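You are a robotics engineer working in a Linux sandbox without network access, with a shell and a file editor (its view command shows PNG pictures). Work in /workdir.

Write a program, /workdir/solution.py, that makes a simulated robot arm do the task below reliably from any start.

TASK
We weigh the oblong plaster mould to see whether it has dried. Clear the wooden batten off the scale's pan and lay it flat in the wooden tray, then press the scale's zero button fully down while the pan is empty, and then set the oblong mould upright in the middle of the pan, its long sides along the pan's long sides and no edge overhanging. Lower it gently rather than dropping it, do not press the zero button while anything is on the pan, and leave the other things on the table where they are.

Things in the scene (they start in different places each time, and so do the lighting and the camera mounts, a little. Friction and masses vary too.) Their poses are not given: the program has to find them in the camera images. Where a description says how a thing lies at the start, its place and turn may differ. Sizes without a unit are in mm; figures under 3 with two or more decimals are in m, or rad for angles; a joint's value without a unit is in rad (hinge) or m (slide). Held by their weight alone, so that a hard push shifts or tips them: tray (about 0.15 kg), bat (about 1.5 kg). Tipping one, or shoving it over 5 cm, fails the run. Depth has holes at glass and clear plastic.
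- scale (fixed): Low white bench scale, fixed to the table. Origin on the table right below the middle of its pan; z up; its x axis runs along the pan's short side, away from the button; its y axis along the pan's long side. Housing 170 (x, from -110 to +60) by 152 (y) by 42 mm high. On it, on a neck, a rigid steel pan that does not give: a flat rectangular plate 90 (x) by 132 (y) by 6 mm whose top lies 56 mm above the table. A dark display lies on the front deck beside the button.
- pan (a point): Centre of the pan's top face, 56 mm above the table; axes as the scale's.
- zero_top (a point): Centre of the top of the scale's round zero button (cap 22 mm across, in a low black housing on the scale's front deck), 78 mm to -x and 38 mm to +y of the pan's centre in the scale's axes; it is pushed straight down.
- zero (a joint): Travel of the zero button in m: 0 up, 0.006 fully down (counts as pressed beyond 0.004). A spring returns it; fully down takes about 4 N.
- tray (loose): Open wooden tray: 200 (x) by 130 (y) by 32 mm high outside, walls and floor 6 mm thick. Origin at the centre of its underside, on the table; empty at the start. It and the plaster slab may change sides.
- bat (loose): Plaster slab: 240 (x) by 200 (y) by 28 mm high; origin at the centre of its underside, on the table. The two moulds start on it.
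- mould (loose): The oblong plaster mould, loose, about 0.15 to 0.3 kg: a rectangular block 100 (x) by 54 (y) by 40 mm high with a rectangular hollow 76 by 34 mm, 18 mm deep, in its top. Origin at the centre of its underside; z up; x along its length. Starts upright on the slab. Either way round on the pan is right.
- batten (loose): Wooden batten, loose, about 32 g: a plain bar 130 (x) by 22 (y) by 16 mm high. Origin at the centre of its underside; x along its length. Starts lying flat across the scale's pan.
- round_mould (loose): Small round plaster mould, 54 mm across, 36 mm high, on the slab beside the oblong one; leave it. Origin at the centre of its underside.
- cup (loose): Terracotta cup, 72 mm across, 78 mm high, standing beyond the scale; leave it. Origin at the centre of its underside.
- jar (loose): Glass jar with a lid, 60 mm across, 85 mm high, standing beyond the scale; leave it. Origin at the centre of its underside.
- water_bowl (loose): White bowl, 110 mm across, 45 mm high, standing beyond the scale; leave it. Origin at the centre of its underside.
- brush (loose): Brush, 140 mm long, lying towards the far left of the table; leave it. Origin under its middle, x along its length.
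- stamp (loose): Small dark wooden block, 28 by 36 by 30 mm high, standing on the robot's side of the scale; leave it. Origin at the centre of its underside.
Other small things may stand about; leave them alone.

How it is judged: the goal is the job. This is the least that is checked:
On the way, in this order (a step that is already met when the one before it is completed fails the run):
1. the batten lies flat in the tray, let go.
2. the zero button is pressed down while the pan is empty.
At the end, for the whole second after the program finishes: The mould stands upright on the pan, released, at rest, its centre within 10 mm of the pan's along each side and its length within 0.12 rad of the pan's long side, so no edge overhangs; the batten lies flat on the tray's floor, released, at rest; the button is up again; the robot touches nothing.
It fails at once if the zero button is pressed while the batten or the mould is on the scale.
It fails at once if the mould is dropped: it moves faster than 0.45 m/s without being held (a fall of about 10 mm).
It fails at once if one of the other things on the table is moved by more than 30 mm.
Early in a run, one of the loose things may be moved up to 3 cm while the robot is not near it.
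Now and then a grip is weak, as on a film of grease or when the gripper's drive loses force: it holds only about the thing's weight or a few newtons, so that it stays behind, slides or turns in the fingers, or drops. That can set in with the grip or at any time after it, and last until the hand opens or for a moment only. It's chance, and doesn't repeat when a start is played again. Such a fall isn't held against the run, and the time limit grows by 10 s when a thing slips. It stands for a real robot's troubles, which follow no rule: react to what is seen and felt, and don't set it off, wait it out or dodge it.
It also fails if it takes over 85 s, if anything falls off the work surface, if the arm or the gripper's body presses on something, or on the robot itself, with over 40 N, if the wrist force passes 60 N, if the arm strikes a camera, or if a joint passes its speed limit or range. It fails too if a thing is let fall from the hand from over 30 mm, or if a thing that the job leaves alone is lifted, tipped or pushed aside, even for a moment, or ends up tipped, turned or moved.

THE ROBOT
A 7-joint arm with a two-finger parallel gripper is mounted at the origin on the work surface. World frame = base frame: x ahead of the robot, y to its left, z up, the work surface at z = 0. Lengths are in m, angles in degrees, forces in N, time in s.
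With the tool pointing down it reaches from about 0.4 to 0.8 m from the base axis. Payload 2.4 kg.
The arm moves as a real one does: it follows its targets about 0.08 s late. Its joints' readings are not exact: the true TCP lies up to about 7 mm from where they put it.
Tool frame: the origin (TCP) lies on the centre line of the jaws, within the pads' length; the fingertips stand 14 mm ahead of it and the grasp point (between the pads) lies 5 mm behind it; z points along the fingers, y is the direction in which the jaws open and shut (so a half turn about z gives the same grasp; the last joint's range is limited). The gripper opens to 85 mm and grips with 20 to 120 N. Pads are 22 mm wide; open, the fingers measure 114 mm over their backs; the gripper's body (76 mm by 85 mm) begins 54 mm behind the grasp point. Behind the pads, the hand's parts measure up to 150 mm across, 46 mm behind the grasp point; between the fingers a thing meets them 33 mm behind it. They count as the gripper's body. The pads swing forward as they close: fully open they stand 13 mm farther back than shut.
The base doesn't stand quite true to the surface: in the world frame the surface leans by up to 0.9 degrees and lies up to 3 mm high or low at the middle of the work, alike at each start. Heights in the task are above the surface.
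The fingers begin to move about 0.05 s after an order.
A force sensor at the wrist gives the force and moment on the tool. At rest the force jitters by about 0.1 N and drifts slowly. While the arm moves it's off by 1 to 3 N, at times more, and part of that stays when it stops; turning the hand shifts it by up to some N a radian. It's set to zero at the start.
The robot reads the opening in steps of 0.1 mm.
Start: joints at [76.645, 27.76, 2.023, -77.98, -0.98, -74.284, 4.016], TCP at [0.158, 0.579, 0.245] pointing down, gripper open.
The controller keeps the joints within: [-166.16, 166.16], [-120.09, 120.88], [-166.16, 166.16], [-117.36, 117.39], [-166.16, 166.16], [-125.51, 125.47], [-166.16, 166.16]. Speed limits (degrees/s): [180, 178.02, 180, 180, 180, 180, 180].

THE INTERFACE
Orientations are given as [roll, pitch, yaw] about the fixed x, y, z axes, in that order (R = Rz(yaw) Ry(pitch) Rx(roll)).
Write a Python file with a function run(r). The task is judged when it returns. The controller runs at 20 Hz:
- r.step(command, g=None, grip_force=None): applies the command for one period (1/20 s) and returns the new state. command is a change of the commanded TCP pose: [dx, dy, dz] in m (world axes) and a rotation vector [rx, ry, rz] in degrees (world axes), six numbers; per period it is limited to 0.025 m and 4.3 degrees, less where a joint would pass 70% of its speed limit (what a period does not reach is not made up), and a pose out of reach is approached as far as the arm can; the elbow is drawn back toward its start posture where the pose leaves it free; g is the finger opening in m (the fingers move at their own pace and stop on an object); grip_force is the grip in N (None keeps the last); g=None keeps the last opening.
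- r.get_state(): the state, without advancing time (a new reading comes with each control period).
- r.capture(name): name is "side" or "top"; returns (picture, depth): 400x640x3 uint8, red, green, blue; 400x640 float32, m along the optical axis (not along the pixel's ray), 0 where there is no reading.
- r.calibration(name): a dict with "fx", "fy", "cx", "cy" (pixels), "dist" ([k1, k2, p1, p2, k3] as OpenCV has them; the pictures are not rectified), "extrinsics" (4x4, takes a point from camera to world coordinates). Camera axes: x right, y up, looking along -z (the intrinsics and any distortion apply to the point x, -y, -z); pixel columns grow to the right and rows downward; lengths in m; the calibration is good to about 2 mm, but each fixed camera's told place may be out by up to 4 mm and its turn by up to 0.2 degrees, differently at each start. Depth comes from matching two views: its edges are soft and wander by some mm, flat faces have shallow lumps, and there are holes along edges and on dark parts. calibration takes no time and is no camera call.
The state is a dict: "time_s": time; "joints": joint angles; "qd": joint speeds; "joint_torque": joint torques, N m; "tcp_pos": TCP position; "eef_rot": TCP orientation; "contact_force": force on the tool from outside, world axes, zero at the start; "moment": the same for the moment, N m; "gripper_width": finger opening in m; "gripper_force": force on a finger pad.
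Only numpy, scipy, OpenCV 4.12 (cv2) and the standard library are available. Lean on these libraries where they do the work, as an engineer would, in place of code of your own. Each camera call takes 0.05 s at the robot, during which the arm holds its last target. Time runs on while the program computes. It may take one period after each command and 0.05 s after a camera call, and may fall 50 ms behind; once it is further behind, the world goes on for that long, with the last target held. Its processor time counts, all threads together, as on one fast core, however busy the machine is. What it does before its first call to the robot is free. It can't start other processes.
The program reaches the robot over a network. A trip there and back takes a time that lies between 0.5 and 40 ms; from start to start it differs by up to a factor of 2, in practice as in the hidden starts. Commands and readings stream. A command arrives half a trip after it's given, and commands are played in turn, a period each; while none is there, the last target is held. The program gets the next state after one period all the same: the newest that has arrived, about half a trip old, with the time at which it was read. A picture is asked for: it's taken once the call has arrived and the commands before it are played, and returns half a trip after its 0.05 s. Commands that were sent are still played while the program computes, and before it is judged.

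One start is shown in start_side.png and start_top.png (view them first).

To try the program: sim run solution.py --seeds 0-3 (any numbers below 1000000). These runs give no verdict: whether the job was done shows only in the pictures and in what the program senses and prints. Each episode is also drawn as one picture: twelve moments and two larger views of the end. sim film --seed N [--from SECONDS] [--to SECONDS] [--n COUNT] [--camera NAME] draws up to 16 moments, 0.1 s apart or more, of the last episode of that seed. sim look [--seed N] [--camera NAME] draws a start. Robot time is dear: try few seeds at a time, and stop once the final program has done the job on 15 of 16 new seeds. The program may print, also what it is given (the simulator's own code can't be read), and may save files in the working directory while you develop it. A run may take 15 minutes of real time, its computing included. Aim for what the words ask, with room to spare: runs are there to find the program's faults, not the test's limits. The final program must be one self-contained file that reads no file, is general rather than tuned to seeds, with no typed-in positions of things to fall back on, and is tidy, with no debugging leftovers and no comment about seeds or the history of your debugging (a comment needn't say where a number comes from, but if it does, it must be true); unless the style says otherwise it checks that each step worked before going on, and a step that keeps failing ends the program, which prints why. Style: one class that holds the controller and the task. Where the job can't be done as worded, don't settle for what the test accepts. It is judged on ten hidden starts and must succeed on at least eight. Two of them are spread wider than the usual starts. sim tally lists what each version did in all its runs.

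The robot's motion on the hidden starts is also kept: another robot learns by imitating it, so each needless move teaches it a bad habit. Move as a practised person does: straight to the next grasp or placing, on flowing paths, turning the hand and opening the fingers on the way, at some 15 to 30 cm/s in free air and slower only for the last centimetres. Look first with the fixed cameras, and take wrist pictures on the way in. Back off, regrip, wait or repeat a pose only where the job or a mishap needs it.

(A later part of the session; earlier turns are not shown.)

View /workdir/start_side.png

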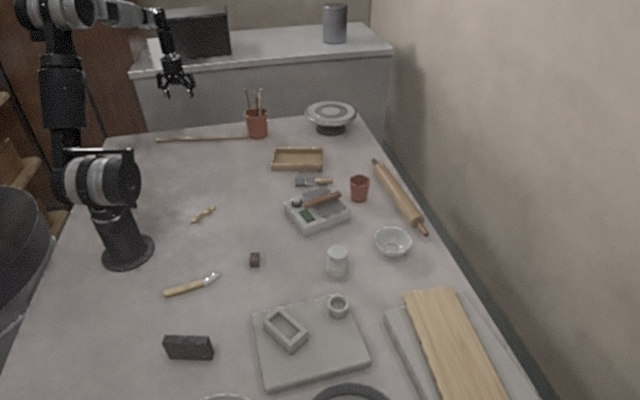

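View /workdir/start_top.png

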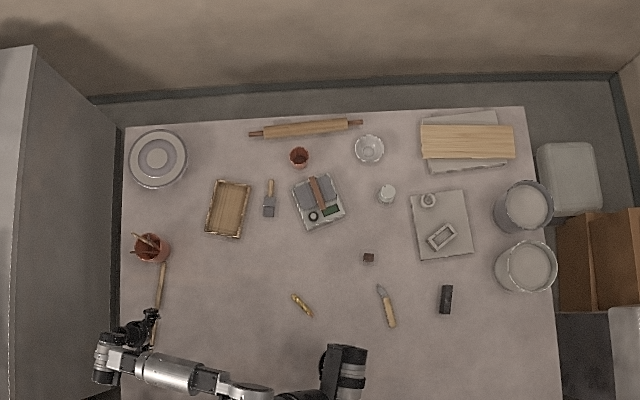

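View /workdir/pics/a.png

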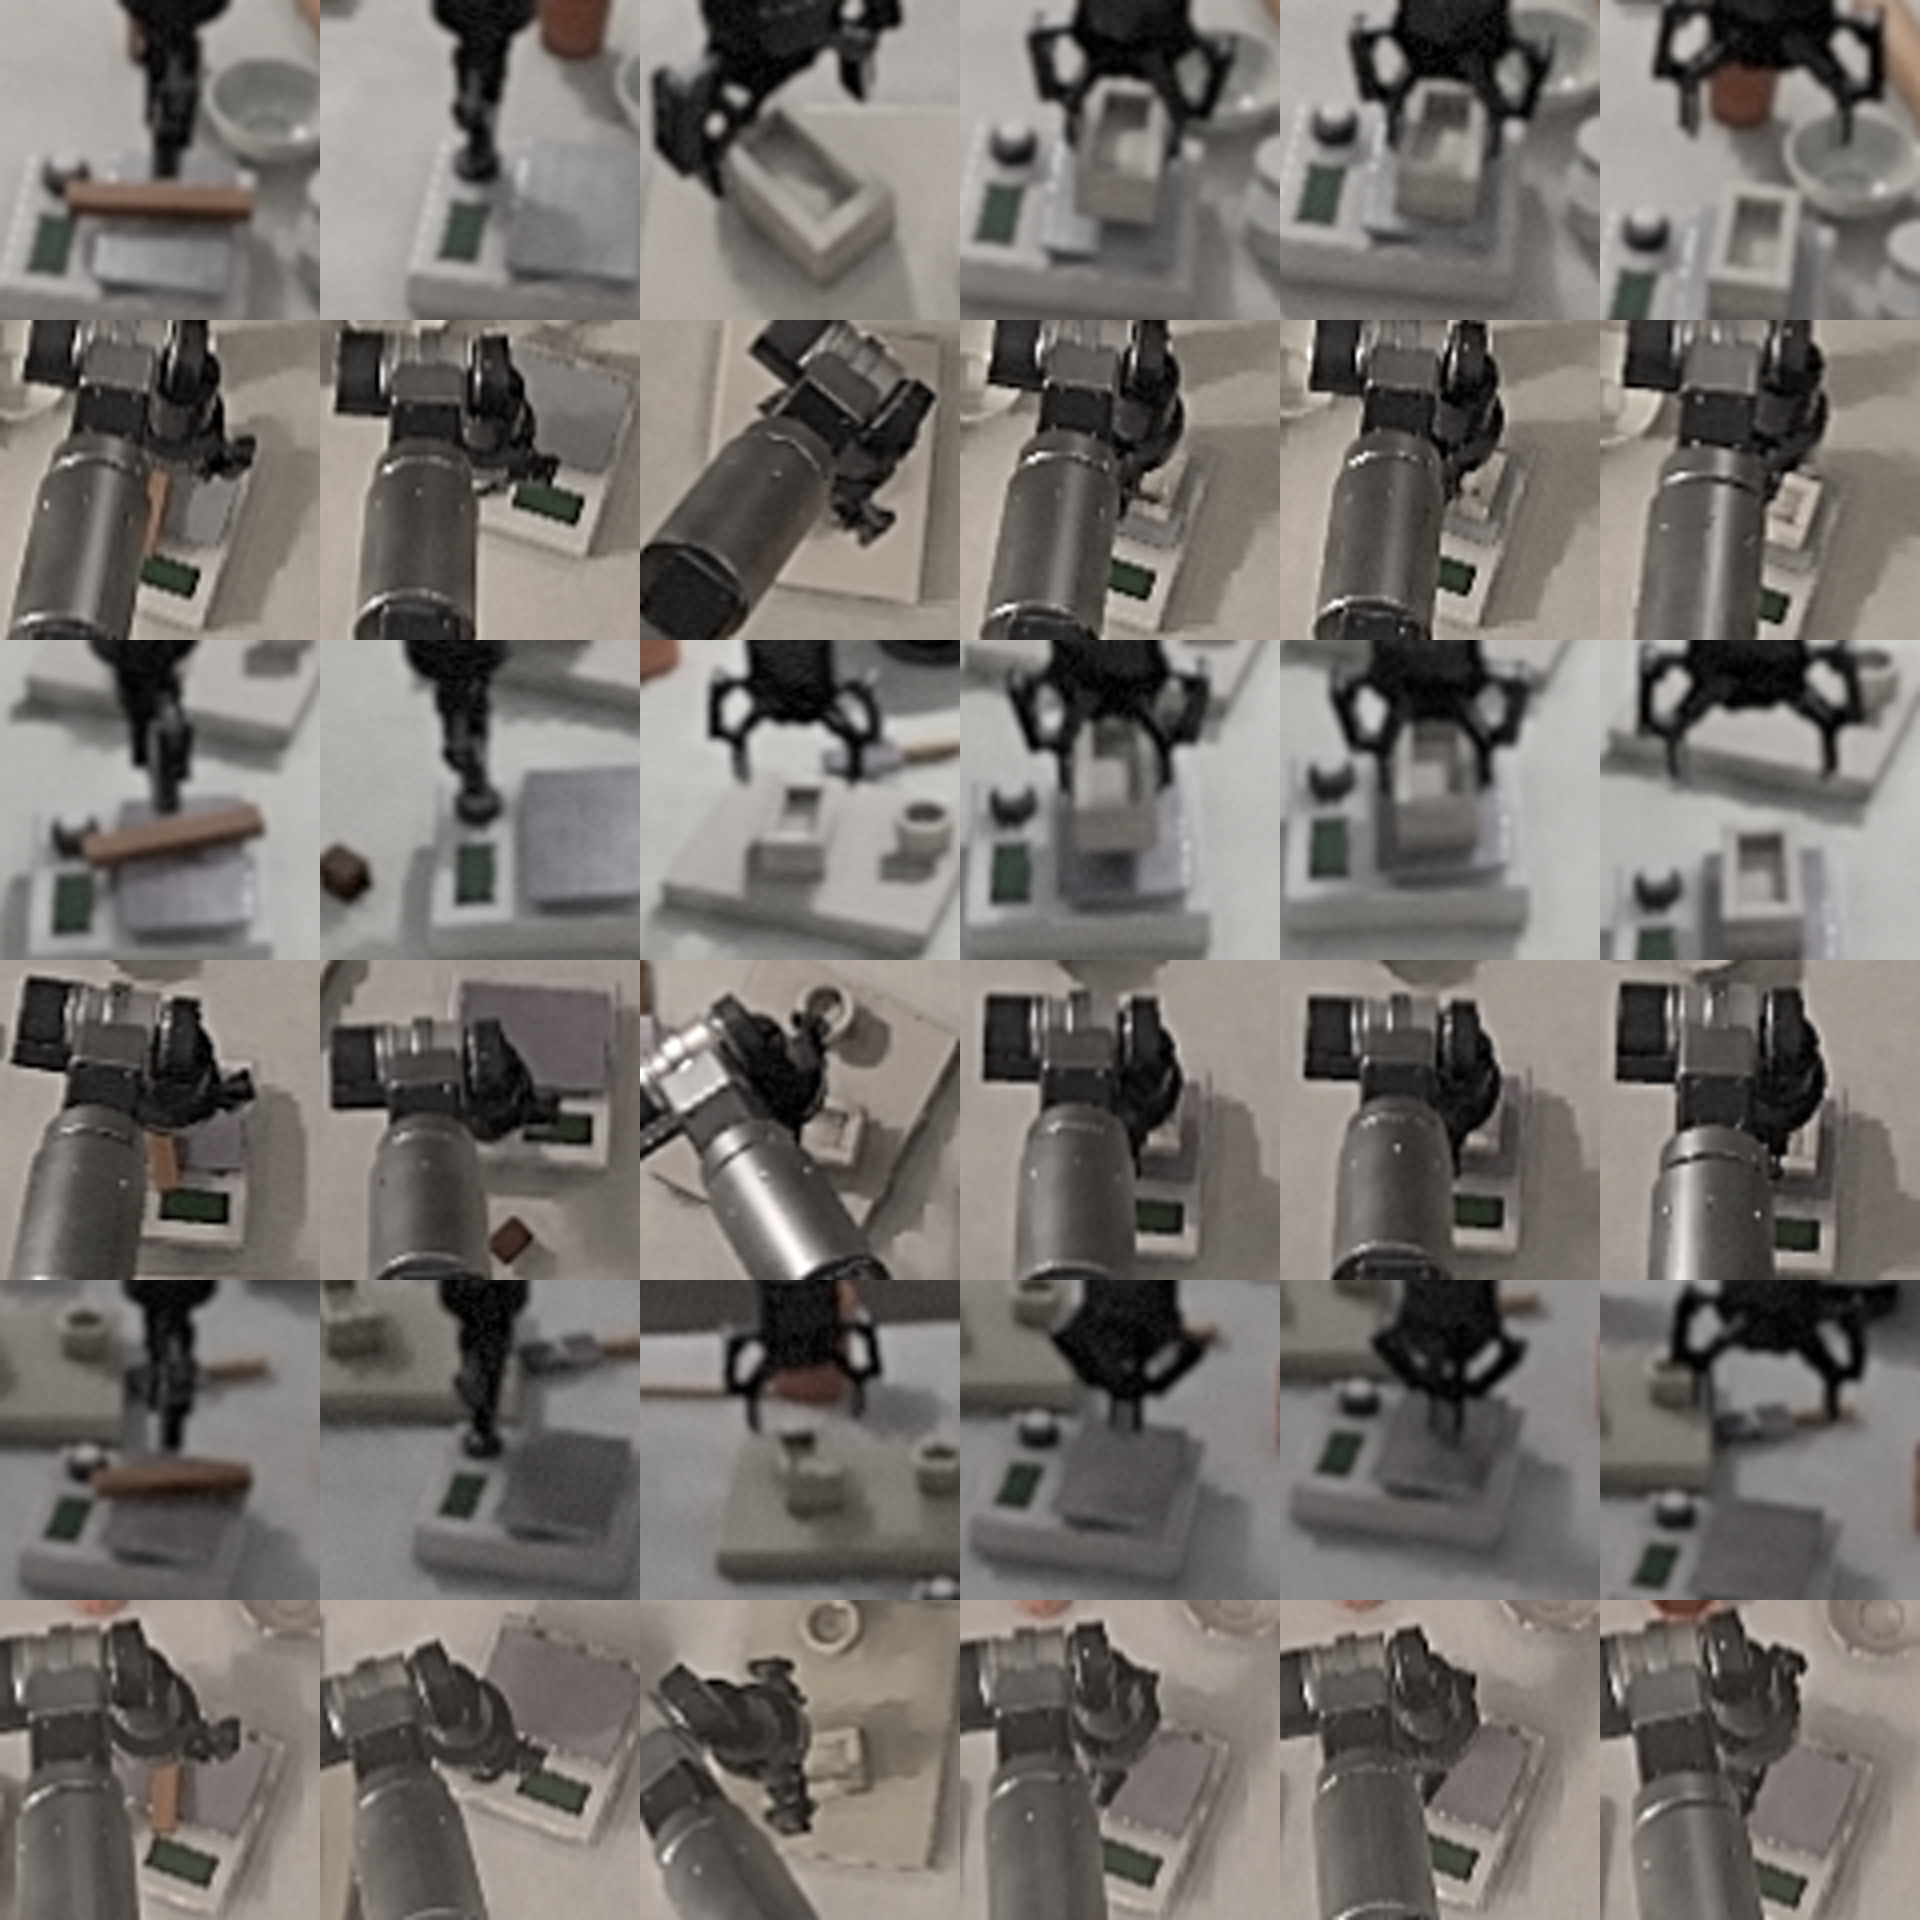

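```bash
cd /workdir; cat > t4.py <<'E'
import pickle,numpy as np
np.set_printoptions(suppress=True,linewidth=200)
d=pickle.load(open('d/p172316.pkl','rb'))
for i,(t,p,y,s) in enumerate(d['log']):
    if t in('closeM','carryM'): print(t,'%.2f'%s['time_s'],(p*1e3).round(1),s['contact_force'].round(1),s['moment'].round(2),round(s['gripper_width']*1e3,1),round(s['gripper_force'],1))
E
python3 t4.py | head -50
```

View /workdir/pics/film_11_6.png

```text
closeM 23.05 [435.7 392.2  53.9] [-0.6 -1.7 -0.3] [-0.04  0.01  0.07] 85.0 0.0
closeM 23.10 [435.7 392.2  53.9] [-0.4 -1.8 -0.4] [-0.04  0.01  0.05] 82.6 0.0
closeM 23.15 [435.7 392.2  53.9] [-0.5 -1.7 -0.1] [-0.05  0.01  0.05] 76.1 0.0
closeM 23.20 [435.7 392.2  53.9] [-0.5 -1.8  0.1] [-0.04  0.01  0.06] 69.4 0.0
closeM 23.25 [435.7 392.2  53.9] [-0.3 -1.7  0.1] [-0.04  0.04  0.06] 62.2 0.0
closeM 23.30 [435.7 392.2  53.9] [-3.9 -2.5  3.5] [-0.21  0.71  0.07] 54.9 1.6
closeM 23.35 [435.7 392.2  53.9] [-1.  -1.8 -2.9] [-0.08  0.06  0.08] 53.5 44.2
closeM 23.40 [435.7 392.2  53.9] [-0.6 -1.2 -0.7] [-0.03  0.13  0.06] 53.5 44.6
closeM 23.45 [435.7 392.2  53.9] [-0.3 -1.2 -0.5] [0.01 0.05 0.05] 53.5 44.6
closeM 23.50 [435.7 392.2  53.9] [-0.3 -0.9 -1. ] [0.05 0.02 0.05] 53.5 44.5
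closeM 23.55 [435.7 392.2  53.9] [-0.6 -1.4 -0.2] [-0.02  0.13  0.07] 53.5 44.5
closeM 23.60 [435.7 392.2  53.9] [-0.7 -1.5 -0.8] [0.   0.13 0.06] 53.9 13.3
closeM 23.65 [435.7 392.2  53.9] [-0.6 -1.5 -0.3] [-0.    0.12  0.06] 53.9 7.1
closeM 23.70 [435.7 392.2  53.9] [-0.8 -1.6 -0.4] [-0.04  0.16  0.07] 53.9 6.4
closeM 23.75 [435.7 392.2  53.9] [-0.7 -1.6 -0.4] [-0.03  0.16  0.08] 53.9 6.3
closeM 23.80 [435.7 392.2  53.9] [-0.7 -1.5 -0.3] [-0.03  0.17  0.06] 53.9 6.3
closeM 23.85 [435.7 392.2  53.9] [-0.7 -1.6 -0.3] [-0.03  0.15  0.09] 53.9 6.3
closeM 23.90 [435.7 392.2  53.9] [-0.8 -1.8 -0.4] [-0.08  0.19  0.07] 53.9 6.3
carryM 24.11 [435.7 392.2  54.5] [-1.  -1.8 -0.3] [-0.09  0.2   0.06] 53.9 6.3
carryM 24.16 [435.7 392.2  56.2] [-1.3 -2.  -0.5] [-0.11  0.28  0.09] 53.9 6.3
carryM 24.21 [435.7 392.2  58.9] [-1.1 -1.8 -0.8] [-0.08  0.23  0.07] 53.9 6.2
carryM 24.26 [435.7 392.2  62.6] [ 0.8 -1.4 -0.9] [-0.01 -0.13  0.06] 53.9 5.8
carryM 24.31 [435.7 392.2  67.3] [ 0.9 -1.5 -0.8] [-0.04 -0.14  0.05] 53.9 5.3
carryM 24.36 [435.7 392.2  72.9] [ 0.5 -1.5 -0.6] [-0.03 -0.09  0.06] 53.9 4.7
carryM 24.41 [435.7 392.2  79.4] [-0.5 -1.6 -0.7] [-0.04 -0.02  0.1 ] 53.9 4.7
carryM 24.46 [435.7 392.2  86.7] [-1.5 -1.6 -1.1] [-0.06  0.09  0.09] 53.9 4.9
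carryM 24.51 [435.7 392.2  94.8] [-1.4 -1.5 -1.1] [-0.07  0.17  0.07] 53.7 6.0
carryM 24.56 [435.7 392.1 103.6] [-0.8 -1.4  0.2] [-0.06  0.02  0.07] 48.3 0.0
carryM 24.61 [436.2 391.2 112.9] [-0.2 -0.7  0.4] [-0.03  0.01  0.04] 40.6 0.0
carryM 24.66 [437.8 388.5 122.5] [-0.5 -0.6 -0.3] [-0.03  0.04  0.06] 32.7 0.0
carryM 24.71 [440.8 383.4 131.3] [-1.4 -1.2  0.1] [-0.04  0.04  0.07] 24.8 0.0
carryM 24.76 [445.  376.  138.4] [-1.6 -1.3  0.2] [0.02 0.04 0.06] 16.7 0.0
carryM 24.81 [450.3 366.9 143.5] [-2.2 -0.8  1. ] [0.03 0.05 0.05] 8.6 0.0
carryM 24.86 [456.1 356.8 146.7] [-1.2 -0.3  0.6] [0.02 0.06 0.06] 1.0 0.0
carryM 24.91 [462.3 346.1 148.5] [-0.1 -1.2  0.4] [-0.02  0.05  0.04] 0.0 0.0
carryM 24.96 [468.7 335.1 149.1] [ 0.3 -1.4  0.4] [-0.03  0.03  0.05] 0.0 0.0
carryM 25.01 [475.3 323.7 149. ] [-1.  -1.7  0.2] [-0.03  0.02  0.06] 0.0 0.0
carryM 25.06 [481.9 312.2 148.8] [-0.2 -0.6  0.2] [-0.03  0.01  0.06] 0.0 0.0
carryM 25.11 [488.7 300.4 148.7] [-0.  -0.1  0.5] [-0.03  0.03  0.04] 0.0 0.0
carryM 25.16 [495.5 288.6 148.5] [-0.1 -0.4 -0.5] [-0.03  0.02  0.06] 0.0 0.0
carryM 25.21 [502.4 276.7 148.4] [-0.3 -0.8  0.3] [-0.04  0.03  0.06] 0.0 0.0
carryM 25.26 [509.4 264.7 148.2] [-0.2 -1.6  0.7] [-0.04  0.    0.05] 0.0 0.0
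carryM 25.31 [516.3 252.7 148.1] [-0.2 -1.7  1.2] [-0.04  0.04  0.05] 0.0 0.0
carryM 25.36 [523.2 240.8 147.9] [-1.3 -1.3  0.7] [-0.03  0.03  0.05] 0.0 0.0
carryM 25.41 [530.  228.9 147.7] [-0.6 -1.6 -0.2] [-0.03  0.03  0.06] 0.0 0.0
carryM 25.46 [536.8 217.2 147.6] [-0.3 -1.5  0.8] [-0.04  0.02  0.04] 0.0 0.0
carryM 25.51 [543.5 205.7 147.4] [-0.1 -2.  -0.3] [-0.02  0.01  0.05] 0.0 0.0
carryM 25.56 [550.  194.3 147.3] [-0.1 -2.4  0.3] [-0.04  0.01  0.05] 0.0 0.0
carryM 25.61 [556.4 183.2 147.1] [-1.2 -2.  -0.3] [-0.04  0.01  0.06] 0.0 0.0
carryM 25.66 [562.7 172.4 147. ] [-0.9 -2.1 -0.5] [-0.05  0.02  0.06] 0.0 0.0
```

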